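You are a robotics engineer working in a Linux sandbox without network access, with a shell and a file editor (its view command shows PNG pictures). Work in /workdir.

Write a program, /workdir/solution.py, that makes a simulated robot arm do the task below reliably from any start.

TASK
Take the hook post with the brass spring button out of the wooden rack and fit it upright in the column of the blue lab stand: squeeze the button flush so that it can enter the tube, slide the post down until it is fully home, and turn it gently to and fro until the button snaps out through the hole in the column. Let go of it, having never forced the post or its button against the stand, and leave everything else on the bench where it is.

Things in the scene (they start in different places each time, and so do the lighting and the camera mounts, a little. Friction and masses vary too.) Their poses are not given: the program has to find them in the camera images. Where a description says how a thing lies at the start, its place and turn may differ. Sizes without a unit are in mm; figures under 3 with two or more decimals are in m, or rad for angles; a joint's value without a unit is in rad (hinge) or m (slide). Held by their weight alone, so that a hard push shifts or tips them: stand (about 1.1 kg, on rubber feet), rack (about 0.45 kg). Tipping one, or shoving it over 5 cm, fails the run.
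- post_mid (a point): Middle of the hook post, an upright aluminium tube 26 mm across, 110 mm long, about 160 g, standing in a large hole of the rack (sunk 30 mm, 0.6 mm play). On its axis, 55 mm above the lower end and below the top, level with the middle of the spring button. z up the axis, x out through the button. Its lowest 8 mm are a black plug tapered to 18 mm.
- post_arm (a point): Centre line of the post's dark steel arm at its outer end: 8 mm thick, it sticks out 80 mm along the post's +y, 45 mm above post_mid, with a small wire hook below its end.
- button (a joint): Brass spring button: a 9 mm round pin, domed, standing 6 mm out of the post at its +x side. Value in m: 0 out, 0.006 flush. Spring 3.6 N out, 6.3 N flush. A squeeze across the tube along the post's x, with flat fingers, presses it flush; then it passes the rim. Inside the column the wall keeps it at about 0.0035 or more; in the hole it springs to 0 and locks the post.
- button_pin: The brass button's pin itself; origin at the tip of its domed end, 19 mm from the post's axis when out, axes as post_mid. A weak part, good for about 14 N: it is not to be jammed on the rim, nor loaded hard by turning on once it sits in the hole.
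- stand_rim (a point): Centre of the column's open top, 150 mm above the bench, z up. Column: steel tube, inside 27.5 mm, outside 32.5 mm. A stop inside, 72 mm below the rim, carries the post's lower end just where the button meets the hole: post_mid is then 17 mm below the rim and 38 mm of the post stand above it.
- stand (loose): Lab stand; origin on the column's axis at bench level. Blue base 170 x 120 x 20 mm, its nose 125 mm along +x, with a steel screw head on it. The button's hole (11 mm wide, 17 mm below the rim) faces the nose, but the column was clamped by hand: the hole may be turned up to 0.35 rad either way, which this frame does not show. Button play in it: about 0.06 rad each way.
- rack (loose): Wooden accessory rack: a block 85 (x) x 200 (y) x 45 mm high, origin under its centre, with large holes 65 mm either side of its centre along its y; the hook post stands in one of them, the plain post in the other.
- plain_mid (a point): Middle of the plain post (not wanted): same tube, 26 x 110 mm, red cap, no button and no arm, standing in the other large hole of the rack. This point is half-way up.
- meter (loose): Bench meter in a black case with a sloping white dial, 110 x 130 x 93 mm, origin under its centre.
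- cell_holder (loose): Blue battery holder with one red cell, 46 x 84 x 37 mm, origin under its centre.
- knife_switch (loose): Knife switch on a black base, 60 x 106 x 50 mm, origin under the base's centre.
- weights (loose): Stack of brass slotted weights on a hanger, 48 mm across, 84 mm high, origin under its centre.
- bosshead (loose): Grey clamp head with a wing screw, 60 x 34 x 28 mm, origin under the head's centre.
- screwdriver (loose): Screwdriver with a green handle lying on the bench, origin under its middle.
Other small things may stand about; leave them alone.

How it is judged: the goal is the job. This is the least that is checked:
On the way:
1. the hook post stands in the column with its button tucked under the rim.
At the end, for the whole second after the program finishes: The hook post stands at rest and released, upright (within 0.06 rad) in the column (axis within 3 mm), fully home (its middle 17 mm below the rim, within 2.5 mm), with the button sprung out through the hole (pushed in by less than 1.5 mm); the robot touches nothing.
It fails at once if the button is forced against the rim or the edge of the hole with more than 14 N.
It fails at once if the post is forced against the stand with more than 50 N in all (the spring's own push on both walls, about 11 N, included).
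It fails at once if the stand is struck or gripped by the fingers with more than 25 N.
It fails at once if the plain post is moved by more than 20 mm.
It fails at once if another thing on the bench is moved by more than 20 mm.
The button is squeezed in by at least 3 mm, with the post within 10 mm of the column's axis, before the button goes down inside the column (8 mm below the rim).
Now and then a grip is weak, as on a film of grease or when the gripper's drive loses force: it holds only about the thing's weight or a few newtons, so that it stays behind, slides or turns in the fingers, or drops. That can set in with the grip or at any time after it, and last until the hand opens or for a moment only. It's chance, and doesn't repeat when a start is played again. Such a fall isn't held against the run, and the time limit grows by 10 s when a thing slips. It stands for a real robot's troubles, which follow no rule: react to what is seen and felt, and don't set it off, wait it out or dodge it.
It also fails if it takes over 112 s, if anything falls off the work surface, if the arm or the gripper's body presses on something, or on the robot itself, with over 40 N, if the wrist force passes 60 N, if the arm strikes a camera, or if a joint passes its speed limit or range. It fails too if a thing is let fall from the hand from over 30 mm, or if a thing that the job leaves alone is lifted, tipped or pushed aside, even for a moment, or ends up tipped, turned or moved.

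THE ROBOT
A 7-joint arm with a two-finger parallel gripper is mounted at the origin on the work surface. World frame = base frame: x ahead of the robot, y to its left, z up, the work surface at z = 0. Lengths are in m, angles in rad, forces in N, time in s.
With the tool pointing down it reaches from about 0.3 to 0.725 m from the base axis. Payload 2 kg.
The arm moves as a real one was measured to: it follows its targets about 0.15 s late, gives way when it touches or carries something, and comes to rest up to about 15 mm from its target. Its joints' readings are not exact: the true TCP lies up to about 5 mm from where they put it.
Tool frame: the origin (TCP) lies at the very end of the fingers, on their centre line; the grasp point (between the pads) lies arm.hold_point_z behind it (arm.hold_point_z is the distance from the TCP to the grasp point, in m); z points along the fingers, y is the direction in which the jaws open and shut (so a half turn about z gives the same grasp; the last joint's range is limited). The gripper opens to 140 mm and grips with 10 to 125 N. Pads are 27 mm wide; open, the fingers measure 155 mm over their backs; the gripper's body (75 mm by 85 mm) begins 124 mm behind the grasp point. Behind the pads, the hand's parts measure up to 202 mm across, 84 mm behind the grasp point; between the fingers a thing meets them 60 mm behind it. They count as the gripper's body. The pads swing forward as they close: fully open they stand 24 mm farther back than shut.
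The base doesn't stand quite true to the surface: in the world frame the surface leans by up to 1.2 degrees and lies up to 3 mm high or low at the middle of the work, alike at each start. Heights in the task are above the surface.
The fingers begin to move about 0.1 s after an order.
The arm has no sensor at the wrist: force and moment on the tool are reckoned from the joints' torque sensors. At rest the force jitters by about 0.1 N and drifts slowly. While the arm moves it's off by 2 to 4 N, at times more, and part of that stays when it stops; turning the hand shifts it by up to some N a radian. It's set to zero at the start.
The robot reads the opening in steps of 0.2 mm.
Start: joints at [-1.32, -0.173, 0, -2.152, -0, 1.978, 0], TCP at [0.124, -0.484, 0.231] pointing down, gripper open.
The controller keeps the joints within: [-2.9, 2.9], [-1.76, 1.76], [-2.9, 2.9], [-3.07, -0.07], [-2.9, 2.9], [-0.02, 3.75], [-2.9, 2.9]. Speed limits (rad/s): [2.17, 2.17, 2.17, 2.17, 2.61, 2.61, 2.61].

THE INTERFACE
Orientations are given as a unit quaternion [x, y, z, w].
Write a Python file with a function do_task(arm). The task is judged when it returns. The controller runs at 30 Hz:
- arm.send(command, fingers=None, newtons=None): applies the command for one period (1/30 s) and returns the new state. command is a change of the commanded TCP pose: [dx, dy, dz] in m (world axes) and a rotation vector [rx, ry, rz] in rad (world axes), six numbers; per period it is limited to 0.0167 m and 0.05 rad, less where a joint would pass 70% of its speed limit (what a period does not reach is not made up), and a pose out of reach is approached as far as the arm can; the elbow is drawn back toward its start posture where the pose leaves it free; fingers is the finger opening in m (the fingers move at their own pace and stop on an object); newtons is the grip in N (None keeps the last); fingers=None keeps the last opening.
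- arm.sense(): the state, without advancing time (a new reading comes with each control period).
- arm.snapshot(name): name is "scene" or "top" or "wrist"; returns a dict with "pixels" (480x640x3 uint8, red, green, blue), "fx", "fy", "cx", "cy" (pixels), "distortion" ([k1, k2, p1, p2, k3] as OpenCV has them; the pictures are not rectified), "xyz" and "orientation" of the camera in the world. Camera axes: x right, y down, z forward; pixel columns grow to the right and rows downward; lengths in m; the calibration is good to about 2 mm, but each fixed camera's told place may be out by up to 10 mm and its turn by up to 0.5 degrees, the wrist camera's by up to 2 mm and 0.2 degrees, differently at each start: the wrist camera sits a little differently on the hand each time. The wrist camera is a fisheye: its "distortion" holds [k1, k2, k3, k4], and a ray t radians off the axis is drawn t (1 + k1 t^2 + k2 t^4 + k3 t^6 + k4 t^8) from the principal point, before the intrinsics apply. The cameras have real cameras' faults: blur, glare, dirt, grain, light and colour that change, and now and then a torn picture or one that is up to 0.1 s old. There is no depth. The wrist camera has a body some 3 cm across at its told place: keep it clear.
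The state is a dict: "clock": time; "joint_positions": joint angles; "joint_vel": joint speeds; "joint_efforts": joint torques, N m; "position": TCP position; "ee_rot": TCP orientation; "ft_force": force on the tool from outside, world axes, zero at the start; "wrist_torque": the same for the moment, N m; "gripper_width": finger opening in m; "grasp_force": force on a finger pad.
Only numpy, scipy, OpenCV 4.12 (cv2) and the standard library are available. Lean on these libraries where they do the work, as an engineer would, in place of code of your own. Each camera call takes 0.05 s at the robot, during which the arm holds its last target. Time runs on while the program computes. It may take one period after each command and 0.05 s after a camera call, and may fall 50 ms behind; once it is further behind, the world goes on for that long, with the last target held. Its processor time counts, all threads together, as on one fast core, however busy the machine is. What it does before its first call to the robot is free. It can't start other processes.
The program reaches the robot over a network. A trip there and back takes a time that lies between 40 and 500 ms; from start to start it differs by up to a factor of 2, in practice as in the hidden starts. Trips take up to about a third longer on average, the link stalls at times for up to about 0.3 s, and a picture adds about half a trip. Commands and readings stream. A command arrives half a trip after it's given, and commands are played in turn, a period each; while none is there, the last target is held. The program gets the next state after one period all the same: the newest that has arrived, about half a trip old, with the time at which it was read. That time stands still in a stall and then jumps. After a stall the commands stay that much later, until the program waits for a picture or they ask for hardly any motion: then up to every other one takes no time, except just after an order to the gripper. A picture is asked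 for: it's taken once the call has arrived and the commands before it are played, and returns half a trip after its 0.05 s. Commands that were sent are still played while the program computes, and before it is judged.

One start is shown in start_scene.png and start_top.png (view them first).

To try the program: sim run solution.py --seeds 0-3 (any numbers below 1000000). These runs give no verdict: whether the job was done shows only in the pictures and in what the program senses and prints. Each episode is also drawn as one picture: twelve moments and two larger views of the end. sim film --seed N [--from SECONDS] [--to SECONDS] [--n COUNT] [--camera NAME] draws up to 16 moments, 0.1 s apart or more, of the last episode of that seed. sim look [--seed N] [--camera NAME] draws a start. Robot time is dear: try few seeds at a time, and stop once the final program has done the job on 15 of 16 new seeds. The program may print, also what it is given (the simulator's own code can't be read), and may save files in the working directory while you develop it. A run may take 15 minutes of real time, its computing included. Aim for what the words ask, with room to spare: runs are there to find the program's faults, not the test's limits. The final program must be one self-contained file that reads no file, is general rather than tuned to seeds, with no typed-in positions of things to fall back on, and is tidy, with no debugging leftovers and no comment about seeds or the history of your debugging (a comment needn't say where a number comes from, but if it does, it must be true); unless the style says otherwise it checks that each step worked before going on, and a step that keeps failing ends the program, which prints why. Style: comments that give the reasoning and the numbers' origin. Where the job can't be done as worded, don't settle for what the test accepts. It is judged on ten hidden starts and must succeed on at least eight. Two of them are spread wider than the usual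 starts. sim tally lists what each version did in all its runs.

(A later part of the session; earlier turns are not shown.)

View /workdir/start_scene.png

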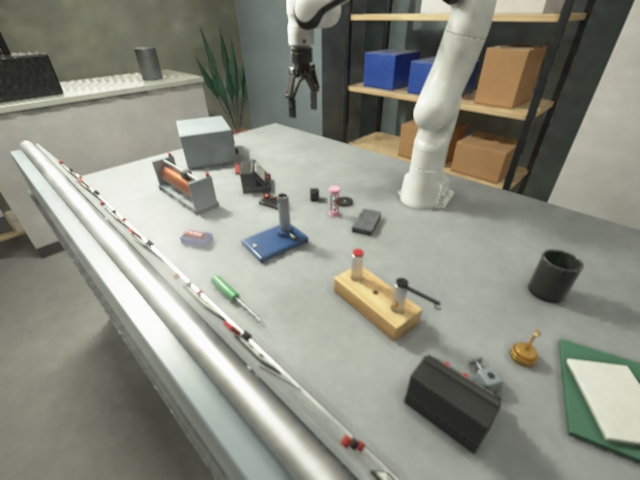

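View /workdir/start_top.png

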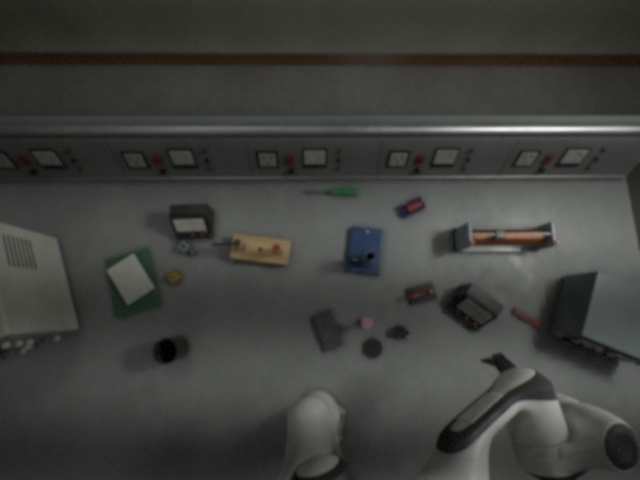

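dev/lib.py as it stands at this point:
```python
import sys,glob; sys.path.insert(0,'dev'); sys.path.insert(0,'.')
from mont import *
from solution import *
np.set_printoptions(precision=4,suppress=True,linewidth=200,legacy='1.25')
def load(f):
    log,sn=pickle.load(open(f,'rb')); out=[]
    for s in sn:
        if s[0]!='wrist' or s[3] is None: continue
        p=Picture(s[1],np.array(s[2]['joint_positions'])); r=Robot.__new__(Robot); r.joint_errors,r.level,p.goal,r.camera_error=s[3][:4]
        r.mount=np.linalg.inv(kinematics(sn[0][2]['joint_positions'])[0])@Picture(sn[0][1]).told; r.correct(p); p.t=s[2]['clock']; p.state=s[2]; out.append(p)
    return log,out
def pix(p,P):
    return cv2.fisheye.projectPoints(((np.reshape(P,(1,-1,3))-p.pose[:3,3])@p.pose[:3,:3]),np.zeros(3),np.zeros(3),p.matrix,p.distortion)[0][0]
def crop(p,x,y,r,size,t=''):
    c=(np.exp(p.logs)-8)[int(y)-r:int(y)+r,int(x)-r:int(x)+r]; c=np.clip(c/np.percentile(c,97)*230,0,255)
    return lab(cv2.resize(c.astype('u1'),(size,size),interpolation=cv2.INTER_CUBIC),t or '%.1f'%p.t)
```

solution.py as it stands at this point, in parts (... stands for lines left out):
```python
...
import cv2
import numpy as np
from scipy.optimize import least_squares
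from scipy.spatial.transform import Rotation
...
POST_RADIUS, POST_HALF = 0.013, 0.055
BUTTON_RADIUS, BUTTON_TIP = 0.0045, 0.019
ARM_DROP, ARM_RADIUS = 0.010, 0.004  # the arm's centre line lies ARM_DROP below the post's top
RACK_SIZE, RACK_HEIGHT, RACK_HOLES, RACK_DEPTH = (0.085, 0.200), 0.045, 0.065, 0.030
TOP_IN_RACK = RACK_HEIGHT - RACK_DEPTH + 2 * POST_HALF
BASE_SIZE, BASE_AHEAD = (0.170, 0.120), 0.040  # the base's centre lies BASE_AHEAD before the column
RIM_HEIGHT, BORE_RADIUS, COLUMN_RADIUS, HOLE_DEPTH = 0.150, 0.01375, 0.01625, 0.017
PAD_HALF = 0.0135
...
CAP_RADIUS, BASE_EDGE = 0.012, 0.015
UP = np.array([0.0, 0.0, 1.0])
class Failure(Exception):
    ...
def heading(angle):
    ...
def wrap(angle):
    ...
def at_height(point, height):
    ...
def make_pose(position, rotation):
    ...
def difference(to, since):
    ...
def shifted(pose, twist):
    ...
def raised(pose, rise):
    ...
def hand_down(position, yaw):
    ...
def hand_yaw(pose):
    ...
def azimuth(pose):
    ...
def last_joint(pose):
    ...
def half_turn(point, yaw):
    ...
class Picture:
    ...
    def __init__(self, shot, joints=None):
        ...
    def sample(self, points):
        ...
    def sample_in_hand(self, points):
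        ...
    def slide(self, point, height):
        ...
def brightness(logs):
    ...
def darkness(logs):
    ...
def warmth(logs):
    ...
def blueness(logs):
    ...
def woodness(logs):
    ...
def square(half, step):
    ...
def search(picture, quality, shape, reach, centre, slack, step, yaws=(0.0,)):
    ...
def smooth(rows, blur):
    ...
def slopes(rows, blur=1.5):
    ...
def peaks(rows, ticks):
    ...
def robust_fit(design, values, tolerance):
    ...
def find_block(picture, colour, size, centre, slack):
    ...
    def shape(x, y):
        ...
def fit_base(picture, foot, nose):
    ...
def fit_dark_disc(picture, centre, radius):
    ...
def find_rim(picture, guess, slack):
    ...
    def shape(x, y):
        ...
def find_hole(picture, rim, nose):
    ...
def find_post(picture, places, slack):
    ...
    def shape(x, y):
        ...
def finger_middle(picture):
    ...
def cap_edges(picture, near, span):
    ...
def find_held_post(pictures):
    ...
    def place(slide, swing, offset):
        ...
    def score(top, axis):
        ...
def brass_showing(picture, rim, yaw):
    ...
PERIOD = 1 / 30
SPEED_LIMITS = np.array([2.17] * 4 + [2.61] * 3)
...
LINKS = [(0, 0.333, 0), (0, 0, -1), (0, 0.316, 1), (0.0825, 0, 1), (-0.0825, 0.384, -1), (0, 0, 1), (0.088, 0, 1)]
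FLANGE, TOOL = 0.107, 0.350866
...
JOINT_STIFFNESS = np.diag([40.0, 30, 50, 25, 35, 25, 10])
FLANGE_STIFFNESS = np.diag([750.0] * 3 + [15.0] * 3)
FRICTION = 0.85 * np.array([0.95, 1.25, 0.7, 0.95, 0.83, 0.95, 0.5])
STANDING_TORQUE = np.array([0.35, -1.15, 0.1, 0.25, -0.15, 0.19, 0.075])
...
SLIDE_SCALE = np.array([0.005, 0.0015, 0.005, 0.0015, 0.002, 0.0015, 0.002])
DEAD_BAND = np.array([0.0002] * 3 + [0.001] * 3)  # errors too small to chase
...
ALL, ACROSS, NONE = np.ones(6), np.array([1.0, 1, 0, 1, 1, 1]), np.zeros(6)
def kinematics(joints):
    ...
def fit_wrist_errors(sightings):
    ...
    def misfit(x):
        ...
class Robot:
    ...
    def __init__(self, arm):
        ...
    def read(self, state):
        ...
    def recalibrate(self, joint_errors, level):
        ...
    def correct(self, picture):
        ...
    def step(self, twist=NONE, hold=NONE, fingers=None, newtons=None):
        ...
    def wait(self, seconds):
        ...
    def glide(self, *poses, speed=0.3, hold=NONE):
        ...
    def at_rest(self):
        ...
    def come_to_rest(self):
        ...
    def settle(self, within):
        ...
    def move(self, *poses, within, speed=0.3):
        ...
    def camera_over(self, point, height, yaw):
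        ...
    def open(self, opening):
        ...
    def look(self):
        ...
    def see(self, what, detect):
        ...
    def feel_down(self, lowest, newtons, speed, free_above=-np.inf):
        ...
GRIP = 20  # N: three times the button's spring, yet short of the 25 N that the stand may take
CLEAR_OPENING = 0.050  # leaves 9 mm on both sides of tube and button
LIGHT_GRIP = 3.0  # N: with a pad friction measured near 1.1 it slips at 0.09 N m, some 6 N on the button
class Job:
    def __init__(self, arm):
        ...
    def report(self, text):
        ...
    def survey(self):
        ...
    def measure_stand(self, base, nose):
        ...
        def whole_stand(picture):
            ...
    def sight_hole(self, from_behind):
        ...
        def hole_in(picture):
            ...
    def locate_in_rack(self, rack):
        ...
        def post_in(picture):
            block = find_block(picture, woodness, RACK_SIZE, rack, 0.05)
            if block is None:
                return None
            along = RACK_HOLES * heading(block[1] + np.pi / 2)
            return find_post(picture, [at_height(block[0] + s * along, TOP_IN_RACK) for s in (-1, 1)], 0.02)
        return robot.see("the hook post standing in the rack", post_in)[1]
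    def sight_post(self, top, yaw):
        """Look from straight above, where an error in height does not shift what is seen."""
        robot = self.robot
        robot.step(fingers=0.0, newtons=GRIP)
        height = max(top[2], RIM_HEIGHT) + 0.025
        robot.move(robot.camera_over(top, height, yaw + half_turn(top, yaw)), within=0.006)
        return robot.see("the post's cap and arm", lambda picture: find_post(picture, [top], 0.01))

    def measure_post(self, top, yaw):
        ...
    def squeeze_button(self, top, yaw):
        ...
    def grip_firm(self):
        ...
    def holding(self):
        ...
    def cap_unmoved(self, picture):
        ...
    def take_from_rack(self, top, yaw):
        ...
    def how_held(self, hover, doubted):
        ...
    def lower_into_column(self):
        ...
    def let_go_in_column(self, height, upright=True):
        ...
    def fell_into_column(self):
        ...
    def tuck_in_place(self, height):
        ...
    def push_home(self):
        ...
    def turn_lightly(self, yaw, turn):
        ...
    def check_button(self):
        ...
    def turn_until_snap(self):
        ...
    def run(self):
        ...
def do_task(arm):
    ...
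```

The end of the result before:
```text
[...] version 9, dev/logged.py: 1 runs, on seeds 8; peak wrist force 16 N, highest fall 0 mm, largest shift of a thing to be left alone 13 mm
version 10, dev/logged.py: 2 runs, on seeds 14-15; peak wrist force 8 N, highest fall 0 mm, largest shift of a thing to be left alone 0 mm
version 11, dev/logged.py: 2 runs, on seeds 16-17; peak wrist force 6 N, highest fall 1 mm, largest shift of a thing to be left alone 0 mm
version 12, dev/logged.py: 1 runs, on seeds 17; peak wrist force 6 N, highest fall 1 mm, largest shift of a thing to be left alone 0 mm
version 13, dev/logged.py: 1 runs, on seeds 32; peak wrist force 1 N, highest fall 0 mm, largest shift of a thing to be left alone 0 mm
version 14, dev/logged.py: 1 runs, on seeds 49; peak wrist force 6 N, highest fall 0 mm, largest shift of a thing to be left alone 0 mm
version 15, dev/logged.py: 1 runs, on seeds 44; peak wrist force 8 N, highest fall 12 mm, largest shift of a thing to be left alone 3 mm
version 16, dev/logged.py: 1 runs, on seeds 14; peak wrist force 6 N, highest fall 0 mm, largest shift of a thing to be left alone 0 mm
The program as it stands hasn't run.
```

```bash
cd /workdir && cat > dev/t8.py <<'E'
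import sys; sys.path.insert(0,'dev')
from lib import *
import solution as S
log,P=load('data/rm_1711.pkl')
print(len(P),[round(p.t,1) for p in P])
def dbg(picture,places,slack):
    def shape(x, y):
        arm = np.hypot(x, y - np.clip(y, 0, 0.075)) - ARM_RADIUS
        out = np.minimum(np.hypot(x, y) - POST_RADIUS, arm)
        return out < -0.0005, (out > 0.002) & (out < 0.008)
    yaws = np.linspace(-np.pi, np.pi, 72, endpoint=False)
    m=[search(picture, darkness, shape, 0.09, place, slack, 0.002, yaws) for place in places]
    score,top,yaw=max(m,key=lambda a:a[0]); print(' search',score,top,yaw)
    rays = heading(np.linspace(0, 2 * np.pi, 72, endpoint=False)); centre=top
    for span in (0.004, 0.0025):
        ticks = np.arange(-span, span, 0.00025)
        light = brightness(picture.sample(centre + rays[:, None] * (POST_RADIUS + ticks[:, None])))
        fit, agree = robust_fit(np.c_[rays[:, :2], np.ones(72)], peaks(slopes(light), ticks), 0.0006)
        centre = centre + np.r_[fit[:2], 0]; print('  disc',fit,agree)
    print('  ->',find_post(picture,places,slack))
    return centre
rk=find_block(P[5],woodness,RACK_SIZE,at_height(P[5].pose[:3,3],.045),.05); print(rk)
for i in (4,5):
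  rk=find_block(P[i],woodness,RACK_SIZE,at_height(P[i].pose[:3,3],.045),.05); print(i,rk,P[i].pose[:3,3])
  if rk:
    along = RACK_HOLES * heading(rk[1] + np.pi / 2)
    top=dbg(P[i],[at_height(rk[0] + s * along, TOP_IN_RACK) for s in (-1, 1)], 0.02)
ims=[]
for p in P[5:]:
    print(p.t,p.pose[:3,3]); dbg(p,[top],.01); dbg(p,[top],.03)
    x,y=pix(p,top)[0]; ims.append(crop(p,x,y,110,440))
cv2.imwrite('m1.png',np.hstack(ims[:4])[...,::-1])
E
python3 dev/t8.py
```

```text
10 [0.3, 5.5, 8.0, 10.6, 12.6, 15.8, 18.1, 18.6, 20.4, 22.1]
(array([ 0.5813, -0.2902,  0.045 ]), -0.10471975511965992)
4 None [0.4596 0.0746 0.4023]
5 (array([ 0.5813, -0.2902,  0.045 ]), -0.10471975511965992) [ 0.5763 -0.2702  0.4312]
 search 0.52716655 [ 0.5785 -0.3349  0.125 ] -0.08726646259971638
  disc [-0.0003  0.0001  0.0001] 0.3055555555555556
  disc [0.0004 0.0004 0.0003] 0.3472222222222222
  -> None
15.7917 [ 0.5763 -0.2702  0.4312]
 search 0.523326 [ 0.5787 -0.3344  0.125 ] -0.08726646259971638
  disc [-0.0012  0.0005 -0.0009] 0.3194444444444444
  disc [ 0.0003  0.0009 -0.0008] 0.3888888888888889
  -> None
 search 0.5254723 [ 0.5767 -0.3484  0.125 ] -0.08726646259971638
  disc [-0.0009 -0.0043 -0.0012] 0.3888888888888889
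  disc [-0.0001 -0.0014 -0.0001] 0.8333333333333334
  -> (array([ 0.5757, -0.3541,  0.125 ]), -0.112581099985025)
18.075 [ 0.5801 -0.3345  0.3953]
 search 0.6023443 [ 0.5787 -0.3444  0.125 ] -0.08726646259971638
  disc [ 0.0005 -0.0006 -0.0003] 0.1527777777777778
  disc [ 0.0008 -0.0011 -0.0003] 0.4166666666666667
  -> None
 search 0.70684445 [ 0.5767 -0.3524  0.125 ] -0.08726646259971638
  disc [-0.001  -0.0026 -0.0006] 0.7222222222222222
  disc [-0.     -0.     -0.0004] 0.7916666666666666
  -> (array([ 0.5757, -0.355 ,  0.125 ]), -0.11566989407487877)
18.625 [ 0.5802 -0.3343  0.395 ]
 search 0.59474075 [ 0.5787 -0.3444  0.125 ] -0.08726646259971638
  disc [-0.001  -0.0005 -0.0003] 0.20833333333333334
  disc [ 0.0012 -0.0005 -0.0006] 0.4027777777777778
  -> None
 search 0.6921412 [ 0.5767 -0.3524  0.125 ] -0.08726646259971638
  disc [-0.0011 -0.0026 -0.0006] 0.6805555555555556
  disc [-0.     -0.     -0.0004] 0.7777777777777778
  -> (array([ 0.5756, -0.3551,  0.125 ]), -0.11668647695877321)
20.3583 [ 0.5771 -0.3516  0.4097]
 search 0.6056254 [ 0.5767 -0.3444  0.125 ] -0.08726646259971638
  disc [-0.0006 -0.0002 -0.    ] 0.2361111111111111
  disc [ 0.0003  0.0001 -0.0001] 0.3472222222222222
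  -> None
 search 0.760324 [ 0.5767 -0.3524  0.125 ] -0.08726646259971638
  disc [-0.0011 -0.0027 -0.0006] 0.8194444444444444
  disc [-0.     -0.     -0.0004] 0.875
  -> (array([ 0.5756, -0.3551,  0.125 ]), -0.1151488302702523)
22.05 [ 0.5758 -0.3695  0.4216]
 search 0.6251653 [ 0.5747 -0.3444  0.125 ] -0.1745329251994332
  disc [ 0.0016 -0.002  -0.0004] 0.3888888888888889
  disc [-0.0001  0.0001 -0.0002] 0.4305555555555556
  -> None
 search 0.79622364 [ 0.5767 -0.3544  0.125 ] -0.08726646259971638
  disc [-0.0012 -0.0006 -0.0005] 0.6388888888888888
  disc [-0.      0.0001 -0.0005] 0.7222222222222222
  -> (array([ 0.5755, -0.355 ,  0.125 ]), -0.11682317760386236)
```

View /workdir/m1.png

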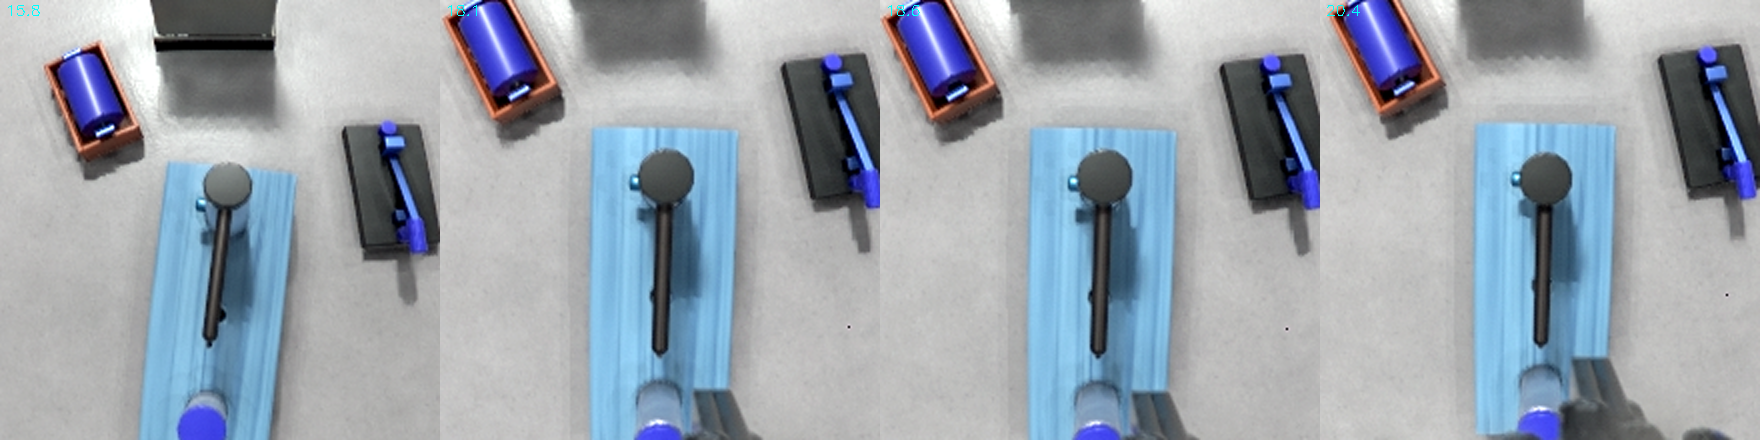

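```bash
cd /workdir && cat > dev/t9.py <<'E'
import sys,time; sys.path.insert(0,'dev')
from lib import *
for f in sorted(glob.glob('data/r[d-z]*')):
    log,P=load(f)
    for i,p in enumerate(P[3:8],3):
        if p.state['gripper_width']>.1:
            rk=find_block(p,woodness,RACK_SIZE,at_height(p.pose[:3,3],.045),.05)
            if rk is None: continue
            along = RACK_HOLES * heading(rk[1] + np.pi / 2)
            pl=[at_height(rk[0] + s * along, TOP_IN_RACK) for s in (-1, 1)]
            q=P[i+1]; t=time.process_time(); true=find_post(q,[at_height(q.pose[:3,3],.125)],.025); t=time.process_time()-t
            r=[find_post(p,pl,s) for s in (.008,.012,.02)]
            print(f,i,'hole err',min(np.linalg.norm(a-true[0]) for a in pl).round(4),[None if a is None else round(1e3*np.linalg.norm(a[0]-true[0]),1) for a in r],round(t,2))
            break
E
python3 dev/t9.py
```

```text
data/rd_0450.pkl 4 hole err 0.003 [1.1, 1.1, 1.1] 0.07
data/rd_2165.pkl 4 hole err 0.0061 [0.8, 0.8, 0.8] 0.06
data/re_4589.pkl 4 hole err 0.0034 [1.2, 1.2, 1.2] 0.07
data/rf_1393.pkl 4 hole err 0.0027 [1.7, 1.7, 1.7] 0.07
data/rf_2677.pkl 4 hole err 0.0009 [0.9, 0.9, 0.9] 0.07
data/rf_4609.pkl 4 hole err 0.0033 [0.8, 0.8, 0.8] 0.07
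data/rf_4799.pkl 4 hole err 0.0013 [1.8, 1.8, 1.8] 0.07
data/rf_6021.pkl 4 hole err 0.002 [1.0, 1.0, 1.0] 0.07
data/rf_7065.pkl 4 hole err 0.0034 [0.8, 0.8, 0.8] 0.06
data/rf_7471.pkl 4 hole err 0.0022 [1.0, 1.0, 1.0] 0.06
data/rf_9904.pkl 4 hole err 0.0019 [0.8, 0.8, 0.8] 0.06
data/rh_5046.pkl 4 hole err 0.0033 [1.1, 1.1, 1.1] 0.07
data/ri_4609.pkl 4 hole err 0.0033 [0.8, 0.8, 0.8] 0.06
data/rj_3959.pkl 4 hole err 0.0025 [0.9, 0.9, 0.9] 0.06
data/rk_1215.pkl 4 hole err 0.0019 [0.4, 0.4, 0.4] 0.06
data/rk_8112.pkl 4 hole err 0.0018 [1.6, 1.6, 1.6] 0.06
data/rl_1215.pkl 5 hole err 0.0038 [0.2, 0.2, 0.2] 0.07
data/rm_1711.pkl 5 hole err 0.0011 [1.0, 1.0, None] 0.07
data/rn_1463.pkl 5 hole err 0.002 [0.8, 0.8, 0.8] 0.07
data/ro_9838.pkl 5 hole err 0.0033 [0.5, 0.5, 0.5] 0.07
data/rp_0097.pkl 5 hole err 0.0025 [1.0, 1.0, 1.0] 0.06
```

```bash
cd /workdir && python3 - <<'E'
import re
s=open('solution.py').read()
s=s.replace("""            return find_post(picture, [at_height(block[0] + s * along, TOP_IN_RACK) for s in (-1, 1)], 0.02)
""","""            # The rack gives the post's place to 6 mm. A wider search could take the tube's shaded side for the cap.
            return find_post(picture, [at_height(block[0] + s * along, TOP_IN_RACK) for s in (-1, 1)], 0.01)
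""")
s=s.replace("lambda picture: find_post(picture, [top], 0.01))","lambda picture: find_post(picture, [top], 0.025))")
open('solution.py','w').write(s)
E
cat > dev/t10.py <<'E'
import sys,time; sys.path.insert(0,'dev')
from lib import *
for f in sorted(glob.glob('data/r[d-z]*')):
    log,P=load(f)
    g=P[1].goal; print(f, 'nose',round(hand_yaw(g),2),'az',round(azimuth(g),2),'q7',round(last_joint(g),2), P[1].pose[:2,3])
E
python3 dev/t10.py; ls; cat dev/wrap.py
```

```text
data/rd_0450.pkl nose 0.1 az -0.07 q7 -1.74 [ 0.577  -0.1123]
data/rd_2165.pkl nose 0.1 az -0.25 q7 -1.92 [ 0.5917 -0.217 ]
data/re_4589.pkl nose 0.1 az 0.42 q7 -1.26 [0.5656 0.1645]
data/rf_1393.pkl nose -0.1 az -0.34 q7 -1.81 [ 0.4467 -0.2344]
data/rf_2677.pkl nose 0.21 az 0.43 q7 -1.35 [0.5297 0.1549]
data/rf_4609.pkl nose 0.21 az 0.49 q7 -1.29 [0.4766 0.1642]
data/rf_4799.pkl nose -0.31 az -0.21 q7 -1.47 [ 0.5652 -0.2026]
data/rf_6021.pkl nose -0.21 az -0.1 q7 -1.46 [ 0.5266 -0.1325]
data/rf_7065.pkl nose -0.1 az -0.31 q7 -1.77 [ 0.4903 -0.2292]
data/rf_7471.pkl nose -0.1 az -0.37 q7 -1.83 [ 0.4172 -0.2346]
data/rf_9904.pkl nose -0.21 az -0.08 q7 -1.44 [ 0.5456 -0.123 ]
data/rh_5046.pkl nose 0.21 az -0.1 q7 -1.88 [ 0.601 -0.126]
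data/ri_4609.pkl nose 0.21 az 0.49 q7 -1.29 [0.4766 0.1642]
data
dev
m1.png
m2.png
m3.png
m_scene.png
m_top.png
pics
solution.py
start_scene.png
start_top.png

import pickle as _pk, os as _os, time as _tm
_do = do_task
class _Spy:
    def __init__(s, arm): s.a=arm; s.log=[]; s.snaps=[]; s.hold_point_z=arm.hold_point_z; s.robot=None
    def sense(s): return s.a.sense()
    def send(s, c, fingers=None, newtons=None):
        st=s.a.send(c, fingers=fingers, newtons=newtons); r=s.robot
        s.log.append((dict(st), r.goal.copy(), r.pose.copy(), r.trim.copy(), r.sliding.copy())); return st
    def snapshot(s, n):
        x=s.a.snapshot(n); r=s.robot if hasattr(s.robot,"delay") else None; s.snaps.append((n, dict(x), dict(s.a.sense()), None if r is None else (r.joint_errors.copy(), r.level.copy(), r.goal.copy(), r.camera_error))); return x
_init = Robot.__init__
def _i(self, arm):
    arm.robot=self; _init(self, arm)
Robot.__init__=_i
def do_task(arm):
    spy=_Spy(arm)
    try: _do(spy)
    finally:
        name='r%s_%04d'%('TAG', int(abs(spy.snaps[1][1]['xyz'][1])*1e7)%10000)
        _pk.dump((spy.log, spy.snaps), open('/workdir/data/%s.pkl'%name,'wb')); print('saved',name)
Traceback (most recent call last):
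  File "/workdir/dev/t10.py", line 5, in <module>
    g=P[1].goal; print(f, 'nose',round(hand_yaw(g),2),'az',round(azimuth(g),2),'q7',round(last_joint(g),2), P[1].pose[:2,3])
      ~^^^
IndexError: list index out of range
```

```bash
cd /workdir && awk 'length>120' solution.py; cp solution.py dev/v4.py; sim run solution.py --seeds 32; sim run solution.py --seeds 100-102
```

```text
seed 32: ran (56.18 s, 0.31 s of it while the program computed)
  peaks (forces smoothed over 0.04 s; joint_speed as a share of its limit): {'wrist_N': 6.22, 'joint_speed': 0.32}
  printed:
     12.5 s  The hole is turned -0.28 rad from the nose.
     31.0 s  The post is held with its button flush.
     44.0 s  The fingers have met the rim.
     51.7 s  The post is home: its top stands 38.2 mm above the rim.
     53.3 s  The button has snapped out through the hole (brass 0.37).
     54.6 s  Done.
seed 32 drawn, picture: /workdir/pics/film_28_32.png
1 run
seed 100: ran (50.19 s, 0.23 s of it while the program computed)
  peaks (forces smoothed over 0.04 s; joint_speed as a share of its limit): {'wrist_N': 5.63, 'joint_speed': 0.32}
  printed:
     10.7 s  The hole is turned +0.10 rad from the nose.
     26.6 s  The post is held with its button flush.
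     39.2 s  The fingers have met the rim.
     46.2 s  The post is home: its top stands 38.3 mm above the rim.
     47.5 s  The button has snapped out through the hole (brass 0.24).
     48.7 s  Done.
seed 101: ran (52.24 s, 0.28 s of it while the program computed)
  peaks (forces smoothed over 0.04 s; joint_speed as a share of its limit): {'wrist_N': 6.18, 'joint_speed': 0.34}
  printed:
     11.9 s  The hole is turned -0.13 rad from the nose.
     29.6 s  The post is held with its button flush.
     41.1 s  The fingers have met the rim.
     48.1 s  The post is home: its top stands 38.2 mm above the rim.
     49.5 s  The button has snapped out through the hole (brass 0.34).
     50.8 s  Done.
seed 102: ran (49.24 s, 0.25 s of it while the program computed)
  peaks (forces smoothed over 0.04 s; joint_speed as a share of its limit): {'wrist_N': 6.06, 'joint_speed': 0.42}
  printed:
     11.5 s  The hole is turned -0.17 rad from the nose.
     27.7 s  The post is held with its button flush.
     38.3 s  The fingers have met the rim.
     45.3 s  The post is home: its top stands 38.9 mm above the rim.
     46.6 s  The button has snapped out through the hole (brass 0.26).
     47.8 s  Done.
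seed 100 drawn, picture: /workdir/pics/film_31_100.png
seed 101 drawn, picture: /workdir/pics/film_31_101.png
seed 102 drawn, picture: /workdir/pics/film_31_102.png
3 run
```

View /workdir/pics/film_31_100.png

```bash
cd /workdir && sim film --help 2>&1 | head -20; python3 -c "
import cv2;print(cv2.imread('pics/film_31_100.png').shape)"
```

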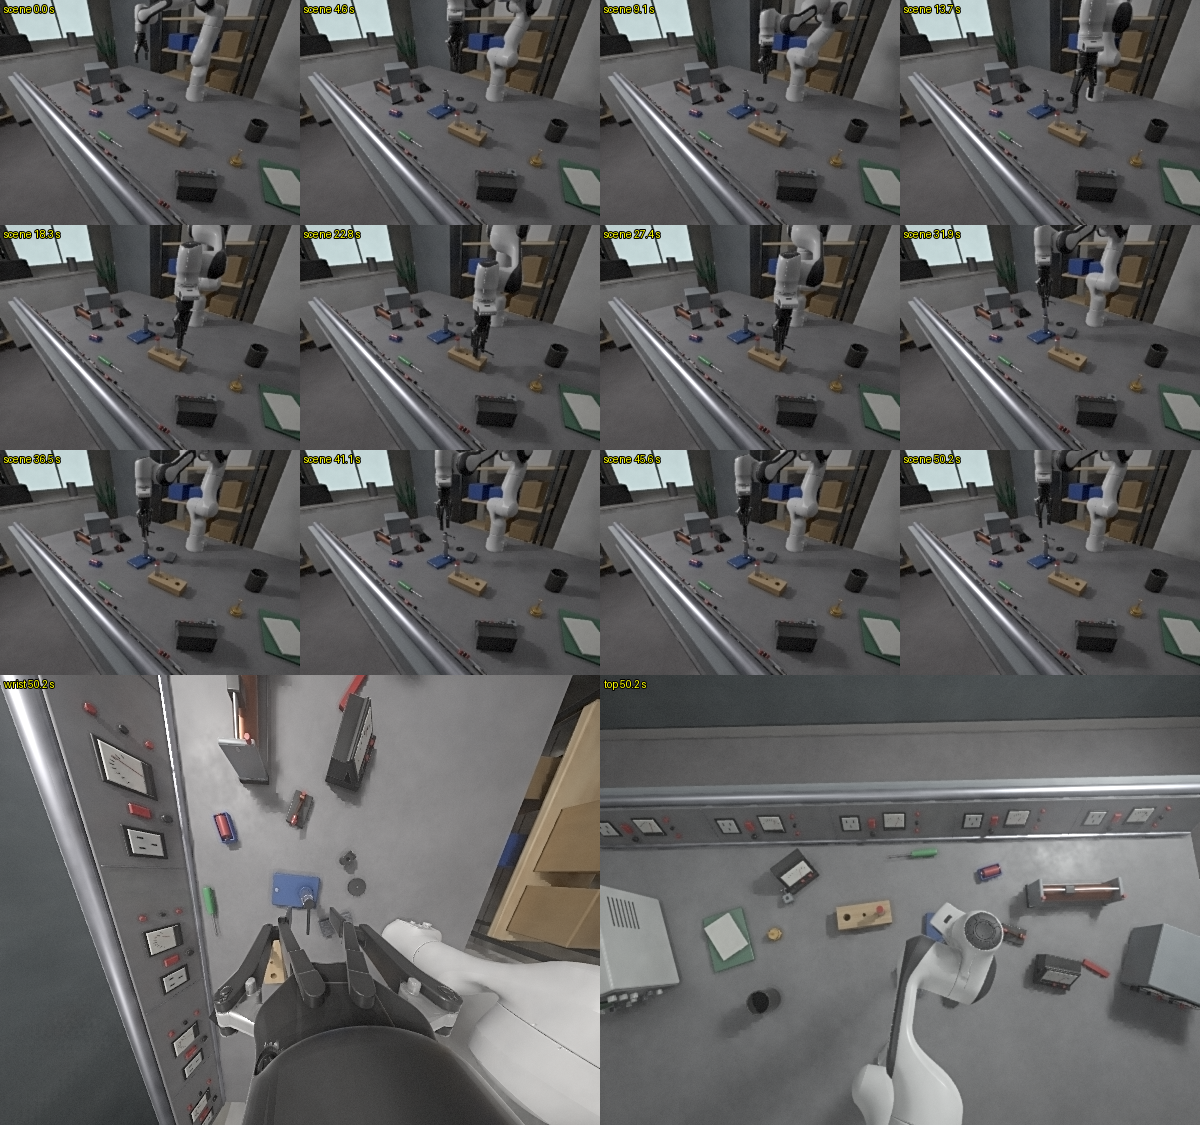

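```text
usage: sim film [-h] [--seed SEED] [--from START] [--to STOP] [--n N]
                [--camera CAMERA]

options:
  -h, --help       show this help message and exit
  --seed SEED
  --from START
  --to STOP
  --n N
  --camera CAMERA
(1125, 1200, 3)
```

```bash
cd /workdir && sim run solution.py --seeds 103-107
```

```text
seed 103: ran (52.71 s, 0.3 s of it while the program computed)
  peaks (forces smoothed over 0.04 s; joint_speed as a share of its limit): {'wrist_N': 5.54, 'joint_speed': 0.52}
  printed:
     11.2 s  The hole is turned -0.02 rad from the nose.
     29.4 s  The post is held with its button flush.
     41.4 s  The fingers have met the rim.
     48.6 s  The post is home: its top stands 38.1 mm above the rim.
     50.0 s  The button has snapped out through the hole (brass 0.26).
     51.2 s  Done.
seed 104: ran (53.05 s, 0.28 s of it while the program computed)
  peaks (forces smoothed over 0.04 s; joint_speed as a share of its limit): {'wrist_N': 5.17, 'joint_speed': 0.44}
  printed:
     12.0 s  The hole is turned +0.24 rad from the nose.
     29.1 s  The post is held with its button flush.
     41.2 s  The fingers have met the rim.
     48.8 s  The post is home: its top stands 38.0 mm above the rim.
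     50.2 s  The button has snapped out through the hole (brass 0.36).
     51.5 s  Done.
seed 105: ran (50.76 s, 0.23 s of it while the program computed)
  peaks (forces smoothed over 0.04 s; joint_speed as a share of its limit): {'wrist_N': 5.95, 'joint_speed': 0.34}
  printed:
     12.7 s  The hole is turned -0.14 rad from the nose.
     28.6 s  The post is held with its button flush.
     39.7 s  The fingers have met the rim.
     46.7 s  The post is home: its top stands 38.2 mm above the rim.
     48.0 s  The button has snapped out through the hole (brass 0.34).
     49.3 s  Done.
seed 106: ran (58.98 s, 0.3 s of it while the program computed)
  peaks (forces smoothed over 0.04 s; joint_speed as a share of its limit): {'wrist_N': 6.06, 'joint_speed': 0.39}
  printed:
     12.4 s  The hole is turned -0.30 rad from the nose.
     28.7 s  The post is held with its button flush.
     40.1 s  The fingers have met the rim.
     47.6 s  The post is home: its top stands 38.1 mm above the rim.
     55.6 s  Turned the hand by +0.11 rad, the post by +0.09; brass 0.40.
     55.6 s  The button has snapped out through the hole (brass 0.40).
     57.5 s  Done.
seed 107: ran (50.92 s, 0.24 s of it while the program computed)
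  peaks (forces smoothed over 0.04 s; joint_speed as a share of its limit): {'wrist_N': 6.79, 'joint_speed': 0.34}
  printed:
     12.2 s  The hole is turned +0.24 rad from the nose.
     28.1 s  The post is held with its button flush.
     39.7 s  The fingers have met the rim.
     46.9 s  The post is home: its top stands 38.3 mm above the rim.
     48.2 s  The button has snapped out through the hole (brass 0.36).
     49.5 s  Done.
seed 103 drawn, picture: /workdir/pics/film_36_103.png
seed 104 drawn, picture: /workdir/pics/film_36_104.png
seed 105 drawn, picture: /workdir/pics/film_36_105.png
seed 106 drawn, picture: /workdir/pics/film_36_106.png
seed 107 drawn, picture: /workdir/pics/film_36_107.png
5 run
```

```bash
cd /workdir && cat > dev/ends.py <<'E'
import sys,glob,cv2,numpy as np,os
ims=[]
for s in sys.argv[1:]:
    f=max(glob.glob(f'pics/film_*_{s}.png'),key=os.path.getmtime); im=cv2.imread(f)
    c=im[865:945,262:342].astype(float); c=np.clip(c/np.percentile(c,98)*240,0,255).astype('u1')
    c=cv2.resize(c,(400,400),interpolation=cv2.INTER_CUBIC); cv2.putText(c,s,(5,20),0,.7,(0,255,255),2); ims.append(c)
while len(ims)%4: ims.append(ims[0]*0)
cv2.imwrite('m1.png',np.vstack([np.hstack(ims[i:i+4]) for i in range(0,len(ims),4)]))
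E
python3 dev/ends.py 100 101 102 103 104 105 106 107
```

View /workdir/m1.png

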